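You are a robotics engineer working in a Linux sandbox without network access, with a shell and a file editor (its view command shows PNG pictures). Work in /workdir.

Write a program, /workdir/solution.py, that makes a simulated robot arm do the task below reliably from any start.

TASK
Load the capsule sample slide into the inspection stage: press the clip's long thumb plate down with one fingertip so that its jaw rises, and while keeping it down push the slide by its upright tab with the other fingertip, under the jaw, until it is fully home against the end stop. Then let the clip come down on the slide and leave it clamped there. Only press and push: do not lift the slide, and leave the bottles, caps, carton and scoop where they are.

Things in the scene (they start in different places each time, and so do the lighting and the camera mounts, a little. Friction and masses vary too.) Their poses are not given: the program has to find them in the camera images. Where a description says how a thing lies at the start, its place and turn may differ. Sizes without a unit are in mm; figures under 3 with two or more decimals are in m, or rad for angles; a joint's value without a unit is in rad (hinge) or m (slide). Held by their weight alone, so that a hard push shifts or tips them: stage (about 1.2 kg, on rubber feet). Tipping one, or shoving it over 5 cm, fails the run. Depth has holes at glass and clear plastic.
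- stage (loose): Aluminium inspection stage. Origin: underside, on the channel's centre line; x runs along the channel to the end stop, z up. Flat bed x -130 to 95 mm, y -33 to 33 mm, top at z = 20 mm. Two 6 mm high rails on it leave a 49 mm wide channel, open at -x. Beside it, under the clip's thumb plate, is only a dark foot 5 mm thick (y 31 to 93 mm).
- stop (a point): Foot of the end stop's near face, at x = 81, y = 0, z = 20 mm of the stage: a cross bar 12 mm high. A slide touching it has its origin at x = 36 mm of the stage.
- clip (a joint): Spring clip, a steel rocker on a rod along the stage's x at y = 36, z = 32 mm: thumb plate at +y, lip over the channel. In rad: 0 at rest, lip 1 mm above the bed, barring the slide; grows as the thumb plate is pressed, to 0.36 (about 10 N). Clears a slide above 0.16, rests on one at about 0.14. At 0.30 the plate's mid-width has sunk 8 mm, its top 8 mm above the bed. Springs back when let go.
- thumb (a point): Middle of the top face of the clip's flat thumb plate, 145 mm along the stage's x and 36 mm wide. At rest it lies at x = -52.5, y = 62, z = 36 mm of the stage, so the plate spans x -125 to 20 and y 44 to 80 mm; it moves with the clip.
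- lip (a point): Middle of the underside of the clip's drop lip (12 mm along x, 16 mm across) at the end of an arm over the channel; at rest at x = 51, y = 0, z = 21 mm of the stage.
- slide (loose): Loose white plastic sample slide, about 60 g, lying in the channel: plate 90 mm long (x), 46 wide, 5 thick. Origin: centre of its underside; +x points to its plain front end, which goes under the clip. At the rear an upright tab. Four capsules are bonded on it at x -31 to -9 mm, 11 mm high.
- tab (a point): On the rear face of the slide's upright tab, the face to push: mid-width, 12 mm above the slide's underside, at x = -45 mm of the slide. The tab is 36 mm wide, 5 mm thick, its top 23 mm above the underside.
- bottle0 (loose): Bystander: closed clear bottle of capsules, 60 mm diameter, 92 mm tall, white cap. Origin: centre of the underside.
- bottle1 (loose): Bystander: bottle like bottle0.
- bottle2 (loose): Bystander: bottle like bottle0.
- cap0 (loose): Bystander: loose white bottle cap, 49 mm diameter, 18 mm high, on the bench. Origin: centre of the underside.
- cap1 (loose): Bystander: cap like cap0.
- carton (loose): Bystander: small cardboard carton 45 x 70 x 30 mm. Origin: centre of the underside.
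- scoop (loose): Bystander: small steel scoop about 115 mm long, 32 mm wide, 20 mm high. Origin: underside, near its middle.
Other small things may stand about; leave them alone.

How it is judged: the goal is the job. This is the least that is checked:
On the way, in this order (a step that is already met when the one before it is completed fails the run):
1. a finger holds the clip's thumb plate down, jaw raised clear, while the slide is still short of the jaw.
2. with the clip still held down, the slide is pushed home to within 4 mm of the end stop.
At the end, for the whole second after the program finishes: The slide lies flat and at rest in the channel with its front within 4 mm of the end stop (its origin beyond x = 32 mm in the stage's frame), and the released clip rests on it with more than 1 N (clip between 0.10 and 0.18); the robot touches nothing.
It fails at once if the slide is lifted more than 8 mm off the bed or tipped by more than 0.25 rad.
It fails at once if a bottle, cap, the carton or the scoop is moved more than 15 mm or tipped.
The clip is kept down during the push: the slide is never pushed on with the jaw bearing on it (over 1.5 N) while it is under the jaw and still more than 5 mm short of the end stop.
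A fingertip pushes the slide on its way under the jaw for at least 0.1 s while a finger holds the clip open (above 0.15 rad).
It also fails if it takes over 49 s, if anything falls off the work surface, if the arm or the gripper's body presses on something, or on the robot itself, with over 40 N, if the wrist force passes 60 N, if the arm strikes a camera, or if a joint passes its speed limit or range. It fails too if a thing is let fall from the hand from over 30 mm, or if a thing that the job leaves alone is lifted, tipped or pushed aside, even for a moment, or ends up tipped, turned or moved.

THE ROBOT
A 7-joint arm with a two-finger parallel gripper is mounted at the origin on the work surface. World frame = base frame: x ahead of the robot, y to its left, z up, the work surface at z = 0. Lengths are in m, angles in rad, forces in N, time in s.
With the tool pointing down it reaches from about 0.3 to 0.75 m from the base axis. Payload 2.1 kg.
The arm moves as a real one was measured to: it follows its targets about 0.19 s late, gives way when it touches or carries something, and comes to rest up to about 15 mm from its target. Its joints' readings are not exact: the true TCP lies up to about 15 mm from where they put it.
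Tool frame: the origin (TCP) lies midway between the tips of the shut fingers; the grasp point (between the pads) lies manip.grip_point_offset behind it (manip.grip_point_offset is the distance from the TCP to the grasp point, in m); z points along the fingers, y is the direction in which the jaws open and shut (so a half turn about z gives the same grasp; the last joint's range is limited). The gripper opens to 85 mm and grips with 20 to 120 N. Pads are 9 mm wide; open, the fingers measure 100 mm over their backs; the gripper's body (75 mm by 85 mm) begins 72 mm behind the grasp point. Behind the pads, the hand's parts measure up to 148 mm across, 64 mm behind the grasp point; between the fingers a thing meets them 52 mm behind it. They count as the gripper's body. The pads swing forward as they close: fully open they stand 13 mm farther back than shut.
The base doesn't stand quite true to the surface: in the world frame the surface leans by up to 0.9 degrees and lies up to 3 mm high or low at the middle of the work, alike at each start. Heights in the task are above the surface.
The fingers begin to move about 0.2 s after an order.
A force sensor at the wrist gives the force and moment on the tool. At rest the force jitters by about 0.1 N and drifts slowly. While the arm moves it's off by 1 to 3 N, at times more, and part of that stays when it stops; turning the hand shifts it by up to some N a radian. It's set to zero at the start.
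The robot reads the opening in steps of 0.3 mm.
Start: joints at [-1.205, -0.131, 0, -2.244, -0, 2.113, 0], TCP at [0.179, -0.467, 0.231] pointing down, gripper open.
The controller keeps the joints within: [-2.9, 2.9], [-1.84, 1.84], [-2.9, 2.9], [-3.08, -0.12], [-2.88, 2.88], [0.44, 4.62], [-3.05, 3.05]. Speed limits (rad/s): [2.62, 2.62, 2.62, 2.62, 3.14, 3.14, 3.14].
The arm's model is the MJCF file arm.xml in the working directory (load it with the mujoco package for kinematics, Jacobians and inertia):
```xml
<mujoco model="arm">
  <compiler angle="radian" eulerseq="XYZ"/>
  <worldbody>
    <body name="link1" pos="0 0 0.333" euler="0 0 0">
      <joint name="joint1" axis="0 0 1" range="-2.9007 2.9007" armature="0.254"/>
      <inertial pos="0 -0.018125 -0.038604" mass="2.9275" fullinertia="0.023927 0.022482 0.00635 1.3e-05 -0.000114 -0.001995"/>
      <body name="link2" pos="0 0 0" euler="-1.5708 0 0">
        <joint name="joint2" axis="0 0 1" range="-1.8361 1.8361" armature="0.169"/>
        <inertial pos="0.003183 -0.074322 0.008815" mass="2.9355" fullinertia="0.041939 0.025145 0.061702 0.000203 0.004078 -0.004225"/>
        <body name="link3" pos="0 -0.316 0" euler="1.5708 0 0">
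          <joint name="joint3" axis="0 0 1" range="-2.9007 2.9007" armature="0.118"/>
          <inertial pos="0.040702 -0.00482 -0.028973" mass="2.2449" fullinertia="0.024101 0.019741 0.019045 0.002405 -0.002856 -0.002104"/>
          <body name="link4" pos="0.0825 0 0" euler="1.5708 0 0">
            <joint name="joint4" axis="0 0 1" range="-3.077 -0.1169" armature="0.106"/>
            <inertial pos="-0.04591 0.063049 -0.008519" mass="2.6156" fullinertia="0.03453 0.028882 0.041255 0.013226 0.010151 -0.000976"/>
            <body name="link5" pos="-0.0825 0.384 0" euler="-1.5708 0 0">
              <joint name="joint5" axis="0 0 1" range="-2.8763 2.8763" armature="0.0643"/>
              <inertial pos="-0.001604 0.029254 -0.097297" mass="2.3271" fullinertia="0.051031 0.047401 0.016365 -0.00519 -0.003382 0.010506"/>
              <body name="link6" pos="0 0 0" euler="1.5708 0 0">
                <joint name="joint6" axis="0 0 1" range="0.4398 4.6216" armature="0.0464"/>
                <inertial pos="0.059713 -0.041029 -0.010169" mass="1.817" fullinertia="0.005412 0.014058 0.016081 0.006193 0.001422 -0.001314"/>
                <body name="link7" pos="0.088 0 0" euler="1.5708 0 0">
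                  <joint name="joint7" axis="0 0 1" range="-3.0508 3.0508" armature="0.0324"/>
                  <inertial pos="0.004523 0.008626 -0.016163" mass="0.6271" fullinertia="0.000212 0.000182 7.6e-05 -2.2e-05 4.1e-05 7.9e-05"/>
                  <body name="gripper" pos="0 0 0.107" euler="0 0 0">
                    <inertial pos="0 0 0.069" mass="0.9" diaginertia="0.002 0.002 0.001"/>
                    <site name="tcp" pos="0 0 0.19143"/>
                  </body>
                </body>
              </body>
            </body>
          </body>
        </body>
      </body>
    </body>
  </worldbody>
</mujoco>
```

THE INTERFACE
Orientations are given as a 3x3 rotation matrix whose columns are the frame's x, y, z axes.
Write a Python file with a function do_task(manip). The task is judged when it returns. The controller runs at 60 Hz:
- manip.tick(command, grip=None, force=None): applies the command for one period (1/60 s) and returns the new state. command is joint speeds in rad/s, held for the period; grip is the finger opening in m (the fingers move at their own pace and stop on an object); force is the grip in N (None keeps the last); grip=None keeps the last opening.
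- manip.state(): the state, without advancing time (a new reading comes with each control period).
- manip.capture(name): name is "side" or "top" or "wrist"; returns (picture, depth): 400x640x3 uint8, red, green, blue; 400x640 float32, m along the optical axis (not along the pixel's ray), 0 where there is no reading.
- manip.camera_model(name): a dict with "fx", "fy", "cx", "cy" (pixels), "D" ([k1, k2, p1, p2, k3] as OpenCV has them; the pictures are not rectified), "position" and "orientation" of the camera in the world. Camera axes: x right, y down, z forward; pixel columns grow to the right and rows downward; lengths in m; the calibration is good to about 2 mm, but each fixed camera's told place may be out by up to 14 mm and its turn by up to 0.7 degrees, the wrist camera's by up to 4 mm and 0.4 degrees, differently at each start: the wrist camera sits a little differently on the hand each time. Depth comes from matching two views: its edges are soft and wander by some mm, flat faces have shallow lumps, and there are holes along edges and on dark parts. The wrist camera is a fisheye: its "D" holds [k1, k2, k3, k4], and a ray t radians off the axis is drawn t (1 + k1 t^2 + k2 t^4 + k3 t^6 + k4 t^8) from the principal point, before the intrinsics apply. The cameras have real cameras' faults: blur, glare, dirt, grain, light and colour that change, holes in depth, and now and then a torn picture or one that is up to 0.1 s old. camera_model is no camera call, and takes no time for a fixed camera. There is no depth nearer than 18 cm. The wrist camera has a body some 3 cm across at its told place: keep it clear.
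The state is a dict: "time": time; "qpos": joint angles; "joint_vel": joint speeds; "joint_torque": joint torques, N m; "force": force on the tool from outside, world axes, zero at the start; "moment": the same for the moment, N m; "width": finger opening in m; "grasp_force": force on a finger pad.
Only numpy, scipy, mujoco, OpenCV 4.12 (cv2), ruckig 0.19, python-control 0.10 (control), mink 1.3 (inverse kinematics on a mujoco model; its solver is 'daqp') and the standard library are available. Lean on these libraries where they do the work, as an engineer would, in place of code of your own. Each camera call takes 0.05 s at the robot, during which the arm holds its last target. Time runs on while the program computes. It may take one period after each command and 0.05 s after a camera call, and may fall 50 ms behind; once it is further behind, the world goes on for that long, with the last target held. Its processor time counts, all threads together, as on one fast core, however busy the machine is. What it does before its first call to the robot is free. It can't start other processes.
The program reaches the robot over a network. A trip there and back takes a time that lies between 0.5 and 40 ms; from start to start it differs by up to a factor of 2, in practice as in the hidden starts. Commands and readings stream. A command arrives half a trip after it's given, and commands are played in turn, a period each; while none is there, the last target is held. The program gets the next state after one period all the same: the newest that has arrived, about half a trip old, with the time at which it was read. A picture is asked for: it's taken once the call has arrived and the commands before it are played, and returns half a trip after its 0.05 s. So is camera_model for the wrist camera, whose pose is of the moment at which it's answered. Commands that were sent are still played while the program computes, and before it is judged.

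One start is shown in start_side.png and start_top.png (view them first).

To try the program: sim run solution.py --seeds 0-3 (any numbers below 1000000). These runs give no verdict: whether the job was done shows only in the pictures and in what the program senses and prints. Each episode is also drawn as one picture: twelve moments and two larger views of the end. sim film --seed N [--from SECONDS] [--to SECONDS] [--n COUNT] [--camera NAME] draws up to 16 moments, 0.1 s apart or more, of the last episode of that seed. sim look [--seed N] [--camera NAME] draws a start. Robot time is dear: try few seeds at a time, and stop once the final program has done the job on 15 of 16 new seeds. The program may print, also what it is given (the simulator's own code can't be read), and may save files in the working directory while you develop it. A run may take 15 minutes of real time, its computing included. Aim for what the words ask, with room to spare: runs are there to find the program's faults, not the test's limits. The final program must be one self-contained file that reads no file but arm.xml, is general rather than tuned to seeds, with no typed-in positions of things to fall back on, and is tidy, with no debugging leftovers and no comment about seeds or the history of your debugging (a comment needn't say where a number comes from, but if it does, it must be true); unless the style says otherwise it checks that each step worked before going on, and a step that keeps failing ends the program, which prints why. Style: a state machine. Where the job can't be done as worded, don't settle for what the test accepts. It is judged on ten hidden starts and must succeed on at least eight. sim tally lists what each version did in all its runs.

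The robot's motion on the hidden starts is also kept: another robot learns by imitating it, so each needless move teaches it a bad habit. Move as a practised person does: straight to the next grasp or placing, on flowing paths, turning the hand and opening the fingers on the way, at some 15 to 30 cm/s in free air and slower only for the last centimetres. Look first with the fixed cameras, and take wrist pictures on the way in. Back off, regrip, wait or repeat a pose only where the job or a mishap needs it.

View /workdir/start_side.png

View /workdir/start_top.png

```bash
cd /workdir; ls -la; sim --help; sim run --help; sim film --help; sim look --help; nproc; python --version
```

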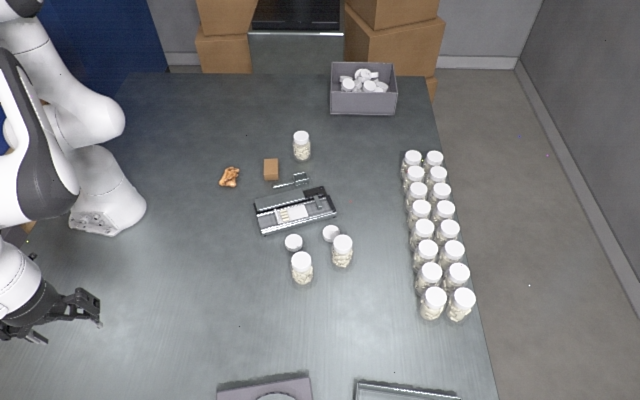

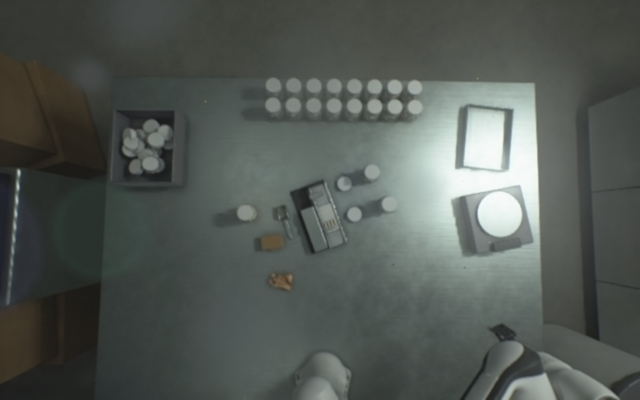

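```text
total 548
drwxr-xr-x  3 agent agent   4096 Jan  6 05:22 .
drwxr-xr-x 23 root  root    4096 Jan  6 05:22 ..
-rw-r--r--  1 agent agent   2520 Jan  1  1970 arm.xml
drwxr-xr-x  2 agent agent   4096 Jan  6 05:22 pics
-rw-r--r--  1 agent agent 305761 Jan  1  1970 start_side.png
-rw-r--r--  1 agent agent 235611 Jan  1  1970 start_top.png
usage: sim [-h] {run,look,film,tally} ...

positional arguments:
  {run,look,film,tally}

options:
  -h, --help            show this help message and exit
usage: sim run [-h] [--seeds SEEDS] [--film] program

positional arguments:
  program

options:
  -h, --help     show this help message and exit
  --seeds SEEDS
  --film
usage: sim film [-h] [--seed SEED] [--from START] [--to STOP] [--n N]
                [--camera CAMERA]

options:
  -h, --help       show this help message and exit
  --seed SEED
  --from START
  --to STOP
  --n N
  --camera CAMERA
usage: sim look [-h] [--seed SEED] [--camera CAMERA]

options:
  -h, --help       show this help message and exit
  --seed SEED
  --camera CAMERA
4
Python 3.13.15
```

```bash
cd /workdir; mkdir -p data; cat > grab.py <<'E'
import numpy as np, pickle, time, os
def do_task(manip):
    d={}
    for n in ("side","top","wrist"):
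        d[n]=[manip.capture(n) for _ in range(2)]; d[n+"_m"]=manip.camera_model(n)
    d["s"]=manip.state()
    print(d["s"]); 
    for n in ("side","top","wrist"): print(n,d[n+"_m"])
    print([a for a in dir(manip) if not a.startswith('_')], manip.grip_point_offset)
    k=len([f for f in os.listdir('data') if f.startswith('g')])
    pickle.dump(d,open(f"data/g{k}.pkl","wb"))
E
time sim run grab.py --seeds 0; ls data pics
```

```bash
cd /workdir; for s in 1 2 3 4 5 6 7 8; do sim look --seed $s --camera top; done; sim look --seed 0 --camera wrist; ls pics
```

```text
seed 0: ran (1.66 s)
  peaks (forces smoothed over 0.04 s; joint_speed as a share of its limit): {'wrist_N': 0.07, 'joint_speed': 0.0}
  printed:
    {'time': 0.3583, 'qpos': array([-1.20501216e+00, -1.30395020e-01,  1.11029074e-05, -2.24522157e+00,
            3.56376079e-06,  2.11260313e+00, -4.30205310e-07]), 'joint_vel': array([-2.40368777e-05,  4.25960826e-04,  7.83885397e-04, -4.45118417e-04,
            6.84281814e-04,  2.73920246e-04, -1.96027470e-05]), 'joint_torque': array([  0.03981046, -26.53846072,  -0.08859863,  23.38968661,
             0.68793484,   2.47765854,   0.09717717]), 'force': array([ 0.00127529, -0.1969879 , -0.02810422]), 'moment': array([-0.00125698,  0.00363973,  0.00045914]), 'grasp_force': 0.0, 'width': 0.08534599999999999}
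    side {'fx': 391.81, 'fy': 391.29, 'cx': 319.48, 'cy': 198.18, 'D': array([-0.05131,  0.06301, -0.00028,  0.00131, -0.0217 ]), 'position': array([ 0.62949317, -0.72328566,  0.91774802]), 'orientation': array([[ 0.99859931,  0.03773309, -0.03708944],
           [ 0.05277384, -0.76049987,  0.64718997],
           [-0.00378604, -0.64824082, -0.76142597]])}
    top {'fx': 356.4222222222222, 'fy': 356.4222222222222, 'cx': 319.5, 'cy': 199.5, 'D': array([-0.05,  0.06,  0.  ,  0.  ,  0.  ]), 'position': array([0.48974694, 0.00741622, 1.19451138]), 'orientation': array([[-0.01303248, -0.99566489,  0.09209545],
           [-0.99991239,  0.01319041,  0.00110632],
           [-0.0023163 , -0.09207296, -0.99574957]])}
    wrist {'fx': 419.3, 'fy': 419.0, 'cx': 319.5, 'cy': 199.5, 'D': array([-0.012,  0.   ,  0.   ,  0.   ]), 'position': array([ 0.15642633, -0.40289531,  0.40200051]), 'orientation': array([[ 9.32973191e-01,  3.49784222e-01,  8.49236279e-02],
           [ 3.59945097e-01, -9.06145504e-01, -2.22125759e-01],
           [-7.42922359e-04,  2.37805222e-01, -9.71312578e-01]])}
    ['MotionError', 'camera_model', 'capture', 'grip_point_offset', 'state', 'tick'] 0.0187
1 run
data:
g0.pkl

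pics:

real	0m5.911s
user	0m0.025s
sys	0m0.004s
```

```text
picture: /workdir/pics/look_1.png
picture: /workdir/pics/look_2.png
picture: /workdir/pics/look_3.png
picture: /workdir/pics/look_4.png
picture: /workdir/pics/look_5.png
picture: /workdir/pics/look_6.png
picture: /workdir/pics/look_7.png
picture: /workdir/pics/look_8.png
picture: /workdir/pics/look_9.png
look_1.png
look_2.png
look_3.png
look_4.png
look_5.png
look_6.png
look_7.png
look_8.png
look_9.png
```

```bash
cd /workdir; python -c "
import cv2,numpy as np
ims=[cv2.imread(f'pics/look_{i}.png') for i in range(1,10)]
print([i.shape for i in ims])
c=[cv2.resize(i[100:330,170:470],None,fx=1.6,fy=1.6,interpolation=cv2.INTER_CUBIC) for i in ims[:8]]
cv2.imwrite('m.png',np.vstack([np.hstack(c[:4]),np.hstack(c[4:])]))
import pickle
d=pickle.load(open('data/g0.pkl','rb'))
out=[]
for n,sl in (('side',np.s_[140:290,200:400]),('top',np.s_[140:290,220:420])):
  im,de=d[n][0]; de=de[sl]; lo,hi=np.percentile(de[de>0],[1,99])
  dc=cv2.applyColorMap(np.clip((de-lo)/(hi-lo)*255,0,255).astype('u1'),cv2.COLORMAP_JET); dc[de==0]=0
  out.append(cv2.resize(np.hstack([im[sl][...,::-1],dc]),None,fx=4,fy=4,interpolation=cv2.INTER_CUBIC))
cv2.imwrite('m2.png',np.vstack(out))
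"
```

View /workdir/m.png

View /workdir/m2.png

View /workdir/pics/look_9.png

```text
[(400, 640, 3), (400, 640, 3), (400, 640, 3), (400, 640, 3), (400, 640, 3), (400, 640, 3), (400, 640, 3), (400, 640, 3), (400, 640, 3)]
```

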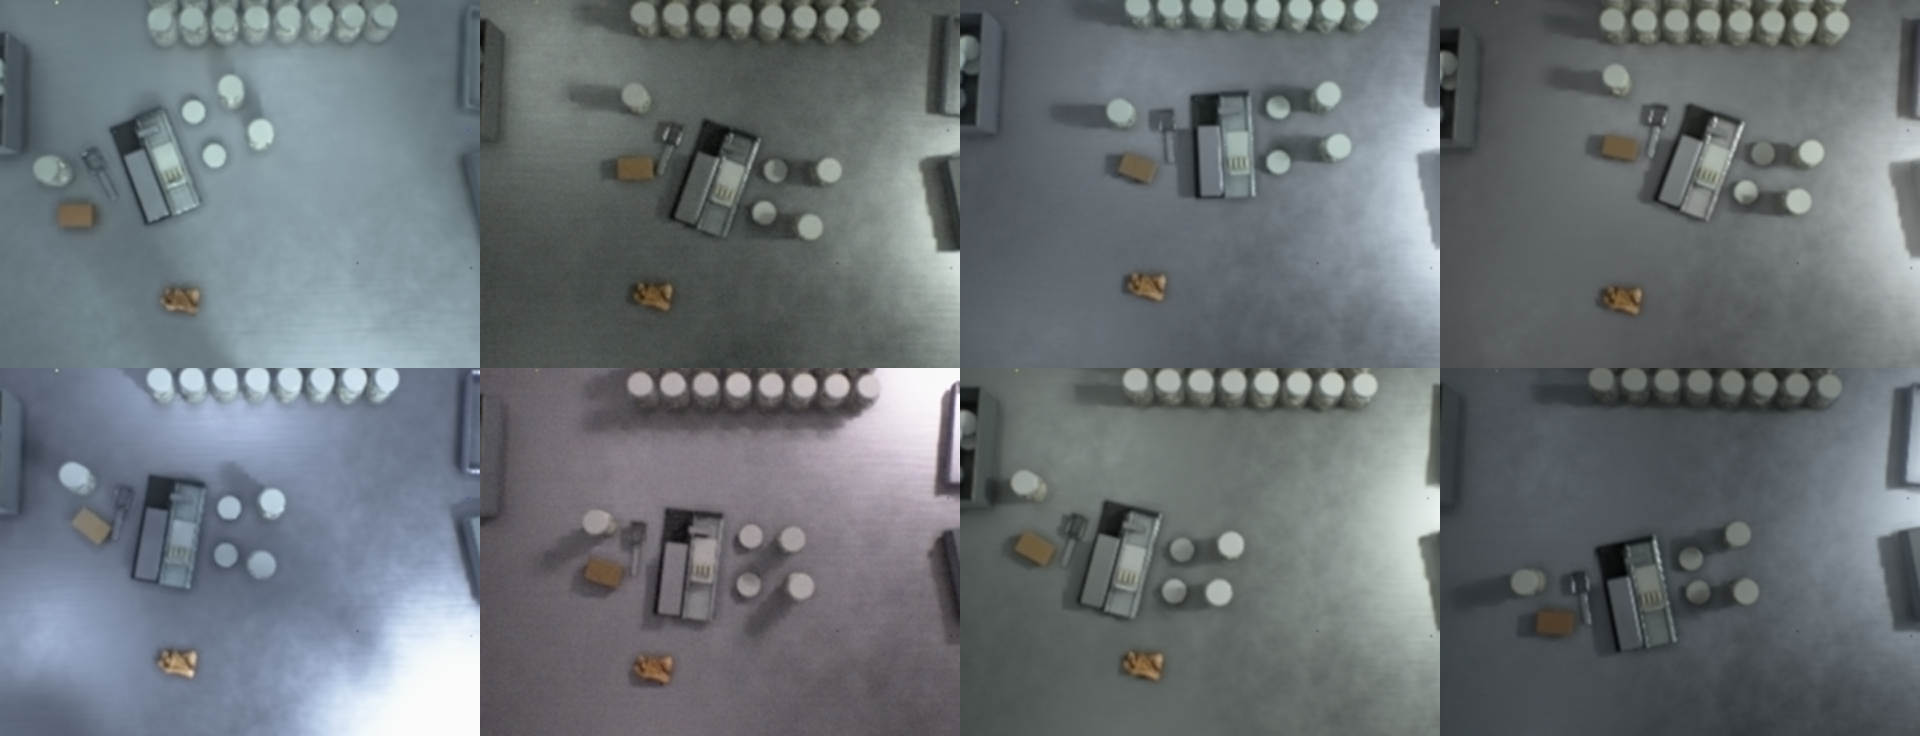

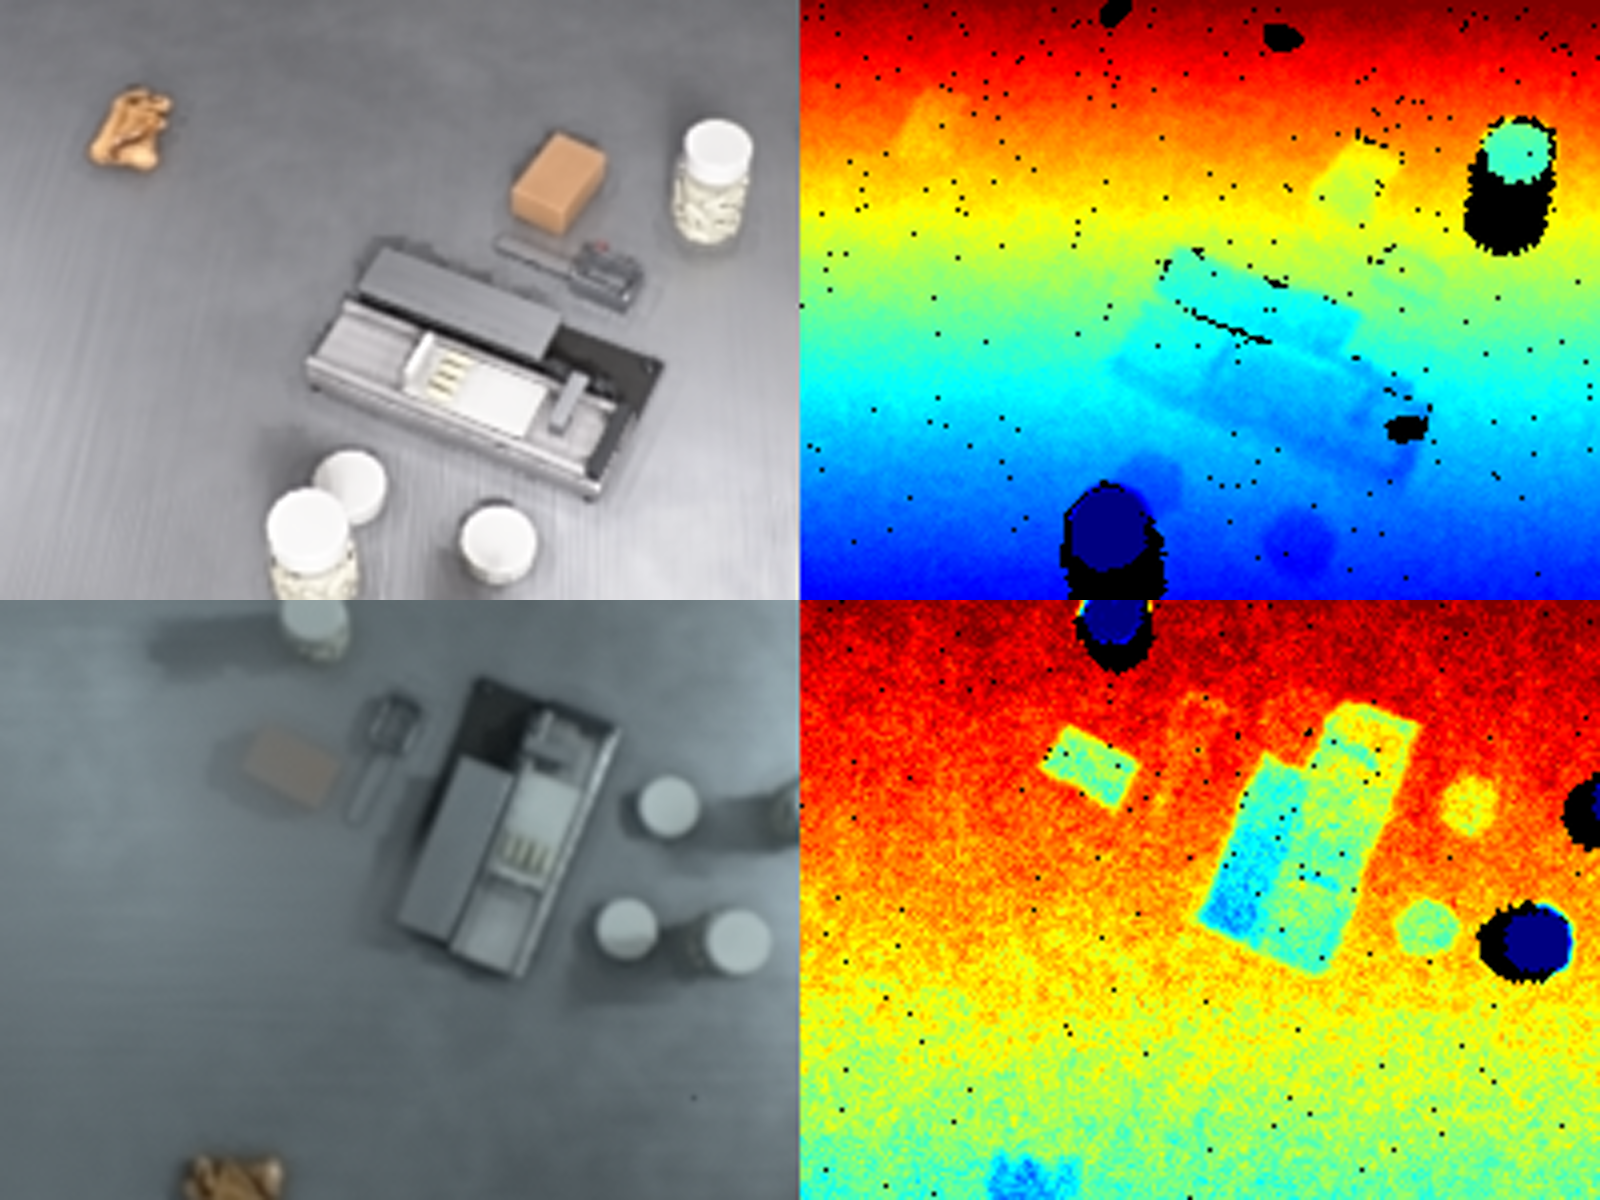

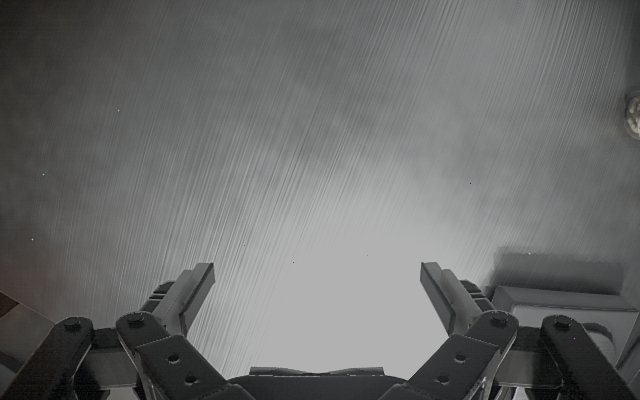

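```bash
cd /workdir; cat > base.py <<'E'
import numpy as np, cv2, mujoco
from scipy.spatial.transform import Rotation as Rot
cv2.setNumThreads(1)
DT=1/60
M=mujoco.MjModel.from_xml_path('arm.xml'); D=mujoco.MjData(M)
def fk(q):
    D.qpos[:]=q; mujoco.mj_kinematics(M,D); return D.site_xpos[0].copy(),D.site_xmat[0].reshape(3,3).copy()
def jac(q):
    fk(q); mujoco.mj_comPos(M,D); J=np.zeros((6,7)); mujoco.mj_jacSite(M,D,J[:3],J[3:],0); return J
def ik(p,R,q,n=30):
    q=q.copy()
    for _ in range(n):
        a,B=fk(q); e=np.r_[p-a,Rot.from_matrix(R@B.T).as_rotvec()]
        if np.abs(e).max()<1e-6: break
        J=jac(q); q+=J.T@np.linalg.solve(J@J.T+1e-4*np.eye(6),e)*min(1,0.2/np.linalg.norm(e))
    return q
def rz(a): c,s=np.cos(a),np.sin(a); return np.array([[c,-s,0],[s,c,0],[0,0,1]])
def Kof(m): return np.array([[m['fx'],0,m['cx']],[0,m['fy'],m['cy']],[0,0,1]])
def rays(m):
    u,v=np.meshgrid(np.arange(640.),np.arange(400.)); p=np.stack([u,v],-1).reshape(-1,1,2)
    f=cv2.fisheye.undistortPoints if len(m['D'])==4 else cv2.undistortPoints
    r=f(p,Kof(m),np.array(m['D'])).reshape(400,640,2)
    return np.dstack([r,np.ones((400,640))])
CELL=.004
def template(yaw):
    g=(np.arange(81)-40)*CELL; X,Y=np.meshgrid(g,g,indexing='ij')
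    x=np.cos(yaw)*X+np.sin(yaw)*Y-.0175; y=-np.sin(yaw)*X+np.cos(yaw)*Y+.03
    h=np.zeros_like(x)
    for x0,x1,y0,y1,z in ((-130,95,31,93,5),(-130,95,-33,44,23),(-125,20,44,80,36)):
        h[(x>x0/1e3)&(x<x1/1e3)&(y>y0/1e3)&(y<y1/1e3)]=z/1e3
    m=(abs(x+.0175)<.128)&(abs(y-.03)<.075)
    return h.astype('f4'),m.astype('f4')
def heightmap(dep,m):
    P=(rays(m)*dep[...,None])[dep>0]@m['orientation'].T+m['position']
    P=P[(P[:,0]>.15)&(P[:,0]<.9)&(abs(P[:,1])<.5)]
    S=P[::7]; k=abs(S[:,2]-np.median(S[:,2]))<.03
    for t in (.012,.008,.006):
        A=np.c_[S[:,:2],np.ones(len(S))]; c=np.linalg.lstsq(A[k],S[k,2],rcond=None)[0]; k=abs(A@c-S[:,2])<t
    h=P[:,2]-P[:,:2]@c[:2]-c[2]
    i=((P[:,0]-.15)/CELL).astype(int); j=((P[:,1]+.5)/CELL).astype(int); sh=(188,250)
    n=np.bincount(i*250+j,minlength=188*250).reshape(sh).astype('f4'); s=np.bincount(i*250+j,np.clip(h,-.01,.06),minlength=188*250).reshape(sh).astype('f4')
    return cv2.GaussianBlur(s,(0,0),.7)/(cv2.GaussianBlur(n,(0,0),.7)+1e-3),c
def coarse(dep,m):
    H,c=heightmap(dep,m); best=[]
    for yaw in np.radians(np.arange(-180,180,4)):
        t,k=template(yaw)
        e=(cv2.matchTemplate(H*H,k,cv2.TM_CCORR)-2*cv2.matchTemplate(H,t*k,cv2.TM_CCORR)+(t*t*k).sum())/k.sum()
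        i,j=np.unravel_index(e.argmin(),e.shape); best.append((np.sqrt(e[i,j]),yaw,i,j))
    e,yaw,i,j=min(best)
    p=np.array([.15+(i+40.5)*CELL,-.5+(j+40.5)*CELL,0])+rz(yaw)@[.0175,-.03,0]
    return p,yaw,e,min(b[0] for b in best if np.cos(b[1]-yaw)<.8),c
E
cat > ex1.py <<'E'
import sys; sys.path.insert(0,'/workdir')
from base import *
import pickle,os
def do_task(manip):
    d={'log':[],'pics':[]}
    for n in ("side","top","wrist"):
        d[n]=manip.capture(n); d[n+"_m"]=manip.camera_model(n)
    s=manip.state(); d['s']=s
    p,yaw,e,e2,c=coarse(d['top'][1],d['top_m']); print(p,yaw,e,e2,c); d['c']=(p,yaw)
    qt=s['qpos'].copy()
    R=rz(yaw)@np.diag([1,-1,-1.])
    def go(q1,T,hold):
        nonlocal qt
        q0=qt.copy()
        for k in range(int((T+hold)*60)):
            u=min(1,(k+1)/60/T); q=q0+(q1-q0)*u**3*(10-15*u+6*u*u)
            s=manip.tick((q-qt)*60,grip=.06); qt=q; d['log'].append((qt.copy(),s))
    def at(x,y,z): return ik(p+rz(yaw)@[x,y,z],R,qt,100)
    def pic(): d['pics'].append((manip.capture('wrist'),manip.camera_model('wrist'),manip.state()))
    go(at(-.075,.031,.17),2.5,.8); pic()
    go(at(-.075,.031,.12),.7,.8); pic()
    go(at(-.075,.031,.085),.7,.8); pic()
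    go(at(-.0,.031,.085),2,.8); pic()
    k=len([f for f in os.listdir('data') if f.startswith('e')])
    pickle.dump(d,open(f"data/e{k}.pkl","wb"))
E
python -c "
from base import *; import pickle,time
d=pickle.load(open('data/g0.pkl','rb'))
for n in ('top','side'):
  t=time.time(); print(coarse(d[n][0][1],d[n+'_m']),time.time()-t)
print(fk(d['s']['qpos']))
"; sim run ex1.py --seeds 0-2; python -c "import matplotlib"
```

```text
(array([ 0.61578495, -0.11252425,  0.        ]), np.float64(-0.4188790204786391), np.float32(0.005399652), np.float32(0.010338819), array([-0.00631015,  0.00540206,  0.00817966])) 0.1080470085144043
(array([ 0.59978495, -0.10452425,  0.        ]), np.float64(-0.4188790204786391), np.float32(0.007307299), np.float32(0.010215913), array([-0.01321701,  0.00882444,  0.00524432])) 0.09068441390991211
(array([ 0.17860392, -0.46627424,  0.23025499]), array([[ 3.57690673e-01, -9.33839795e-01, -7.86996724e-04],
       [-9.33837480e-01, -3.57691539e-01,  2.07949963e-03],
       [-2.22342158e-03, -8.89058583e-06, -9.99997528e-01]]))
seed 0: ran (11.01 s, 0.12 s of it while the program computed)
  peaks (forces smoothed over 0.04 s; joint_speed as a share of its limit): {'wrist_N': 0.88, 'joint_speed': 0.18}
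  printed:
    [ 0.61578495 -0.11252425  0.        ] -0.4188790204786391 0.005735846 0.010316675 [-0.00660248  0.00541114  0.00839444]
seed 1: ran (10.99 s, 0.11 s of it while the program computed)
  peaks (forces smoothed over 0.04 s; joint_speed as a share of its limit): {'wrist_N': 1.25, 'joint_speed': 0.25}
  printed:
    [0.60670523 0.19179457 0.        ] 0.3490658503988659 0.005519939 0.010202481 [-0.00662527  0.01416281 -0.00667761]
seed 2: ran (10.97 s, 0.11 s of it while the program computed)
  peaks (forces smoothed over 0.04 s; joint_speed as a share of its limit): {'wrist_N': 0.99, 'joint_speed': 0.21}
  printed:
    [ 0.57418402 -0.01217613  0.        ] -0.3490658503988659 0.0056825704 0.010428445 [0.00126615 0.00606784 0.01311409]
seed 0 drawn, picture: /workdir/pics/film_4_0.png
seed 1 drawn, picture: /workdir/pics/film_4_1.png
seed 2 drawn, picture: /workdir/pics/film_4_2.png
3 run
```

```bash
cd /workdir; cat > v1.py <<'E'
from base import *; import pickle
import matplotlib; matplotlib.use('Agg'); import matplotlib.pyplot as plt
rows=[]
fig,ax=plt.subplots(3,3,figsize=(18,11))
for k in range(3):
  d=pickle.load(open(f'data/e{k}.pkl','rb'))
  r=[]
  for (im,de),m,s in d['pics']:
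    p,R=fk(s['qpos']); print(k,(R.T@(m['position']-p)*1000).round(2),np.degrees(Rot.from_matrix(R.T@m['orientation']).as_euler('xyz')).round(2),s['width'])
  for i in (0,2):
    (im,de),m,s=d['pics'][i]; r.append(im[...,::-1])
  (im,de),m,s=d['pics'][1]
  z=((rays(m)*de[...,None])@m['orientation'].T+m['position'])[...,2]
  dc=cv2.applyColorMap(np.clip((z+.015)/.07*255,0,255).astype('u1'),cv2.COLORMAP_JET); dc[de==0]=0
  r.append(dc); rows.append(np.hstack(r))
  t=np.array([s['time'] for q,s in d['log']]); T=np.array([fk(q)[0] for q,s in d['log']]); A=np.array([fk(s['qpos'])[0] for q,s in d['log']])
  ax[k,0].plot(t,(A-T)*1000); ax[k,0].set_ylim(-15,15); ax[k,0].grid()
  ax[k,1].plot(t,[s['qpos']-q for q,s in d['log']]); ax[k,1].set_ylim(-.03,.03);ax[k,1].grid()
  ax[k,2].plot(t,[s['force'] for q,s in d['log']])
cv2.imwrite('m.png',np.vstack(rows)); plt.tight_layout(); plt.savefig('p.png')
E
python v1.py
```

View /workdir/m.png

View /workdir/p.png

```text
0 [ -67.49   -1.95 -171.61] [-1.389e+01 -4.000e-02 -9.014e+01] 0.060048
0 [ -67.5    -1.96 -171.61] [-1.389e+01 -4.000e-02 -9.014e+01] 0.060048
0 [ -67.5    -1.97 -171.61] [-1.389e+01 -4.000e-02 -9.014e+01] 0.060048
0 [ -67.5    -1.96 -171.61] [-1.389e+01 -4.000e-02 -9.014e+01] 0.060048
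1 [ -67.5    -1.96 -171.6 ] [-1.388e+01 -4.000e-02 -9.014e+01] 0.060048
1 [ -67.5    -1.95 -171.6 ] [-1.388e+01 -4.000e-02 -9.014e+01] 0.060048
1 [ -67.5    -1.97 -171.61] [-1.389e+01 -4.000e-02 -9.014e+01] 0.060048
1 [ -67.5    -1.96 -171.59] [-1.388e+01 -4.000e-02 -9.014e+01] 0.060048
2 [ -67.5    -1.97 -171.6 ] [-1.389e+01 -4.000e-02 -9.014e+01] 0.060048
2 [ -67.49   -1.96 -171.61] [-1.389e+01 -4.000e-02 -9.014e+01] 0.060048
2 [ -67.5    -1.95 -171.6 ] [-1.388e+01 -4.000e-02 -9.014e+01] 0.060048
2 [ -67.49   -1.95 -171.61] [-1.389e+01 -5.000e-02 -9.014e+01] 0.060048
```

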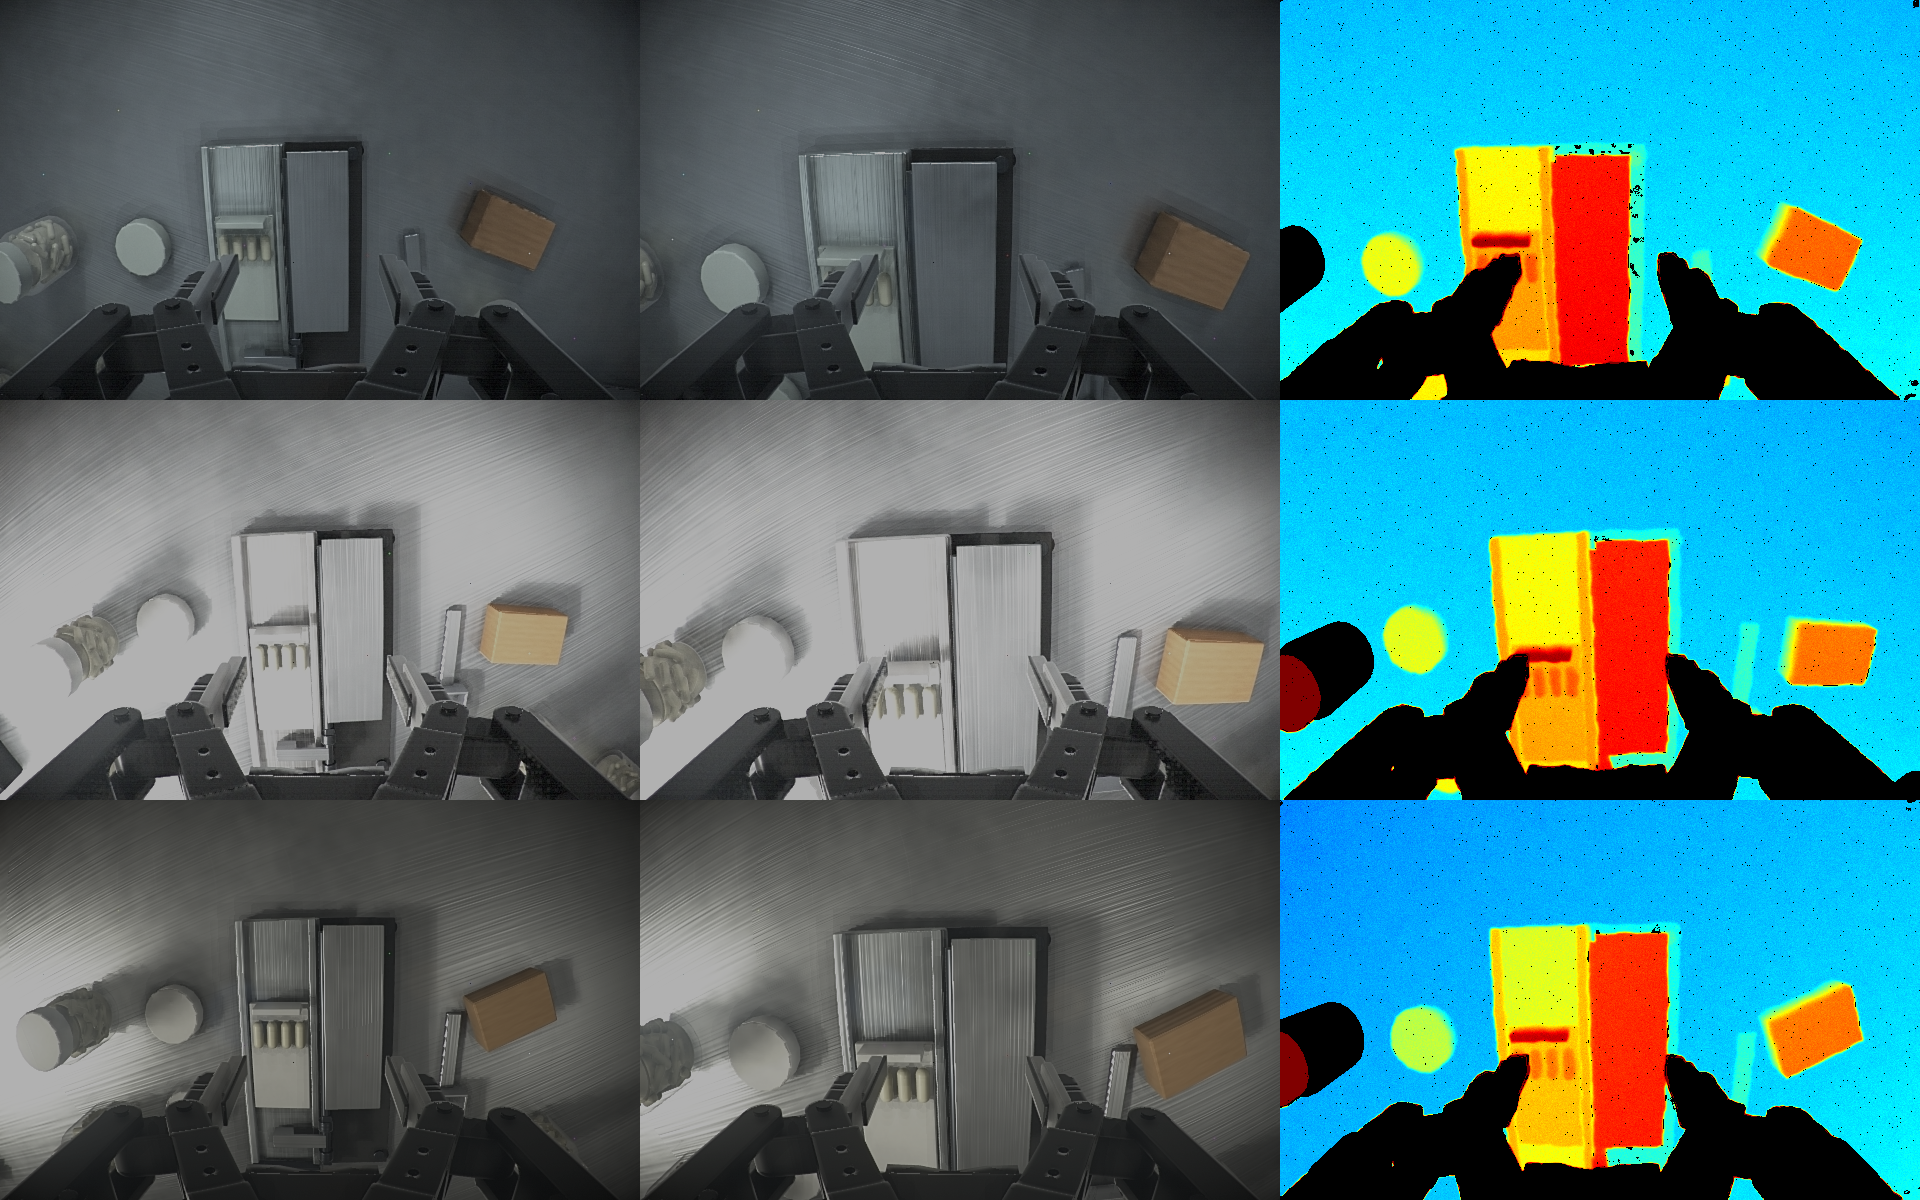

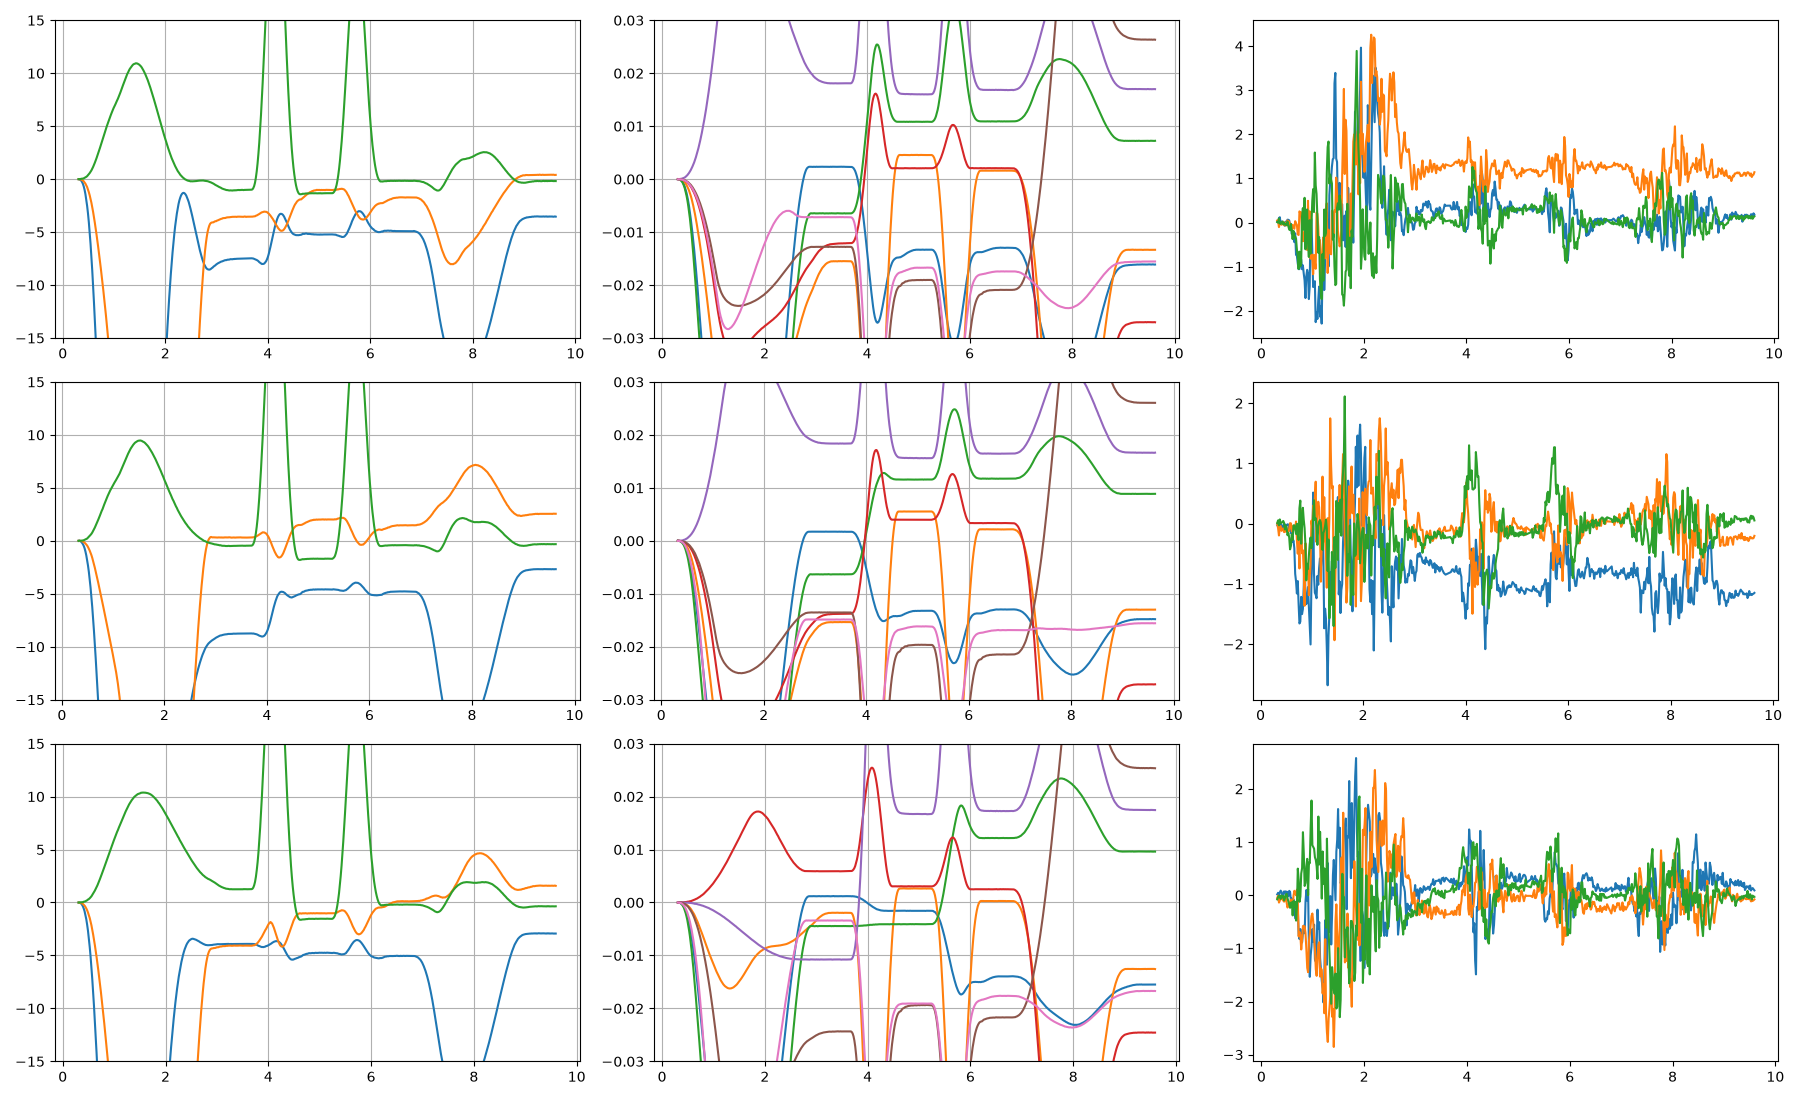

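```bash
cd /workdir; cat > v2.py <<'E'
from base import *; import pickle
rows=[]
for k in range(3):
  d=pickle.load(open(f'data/e{k}.pkl','rb'))
  (im,de),m,s=d['pics'][0 if k else 2]
  p,R=fk(s['qpos'])
  S=5; sl=np.s_[235:315,190:450]
  a=cv2.resize((255*(im[sl][...,::-1]/255)**.7).astype('u1'),None,fx=S,fy=S,interpolation=cv2.INTER_CUBIC)
  mk=cv2.resize((de[sl]<.195).astype('u1'),None,fx=S,fy=S,interpolation=cv2.INTER_NEAREST)
  cv2.drawContours(a,cv2.findContours(mk,cv2.RETR_LIST,cv2.CHAIN_APPROX_NONE)[0],-1,(0,0,255),1)
  for sy in (-1,1):
    P=np.array([[x,sy*y,z-.0052] for x in(-.0045,.0045) for y in (.03,.0375) for z in (0,-.02)])
    C=(P@R.T+p-m['position'])@m['orientation']
    uv=cv2.fisheye.projectPoints(C[None],np.zeros(3),np.zeros(3),Kof(m),m['D'])[0][0]
    for u,v in uv: cv2.circle(a,(int((u-190+.5)*S),int((v-235+.5)*S)),3,(0,255,0),-1)
  rows.append(a)
cv2.imwrite('m.png',np.vstack(rows))
E
python v2.py
cat > v3.py <<'E'
from base import *; import pickle
import matplotlib; matplotlib.use('Agg'); import matplotlib.pyplot as plt
fig,ax=plt.subplots(3,1,figsize=(14,18))
d=pickle.load(open(f'data/e2.pkl','rb')); p,yaw=d['c']
for a,i in zip(ax,(0,1,3)):
  (im,de),m,s=d['pics'][i]
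  P=(rays(m)*de[...,None])[de>.19]@m['orientation'].T+m['position']
  P=(P-p)@rz(yaw)*1000; P=P[(abs(P[:,0]+10)<150)&(abs(P[:,1]-30)<90)]
  c=a.scatter(P[:,0],P[:,1],c=P[:,2],s=2,cmap='turbo',vmin=-10,vmax=50); a.set_aspect('equal'); plt.colorbar(c)
plt.tight_layout(); plt.savefig('p.png',dpi=80)
E
python v3.py
```

View /workdir/m.png

View /workdir/p.png

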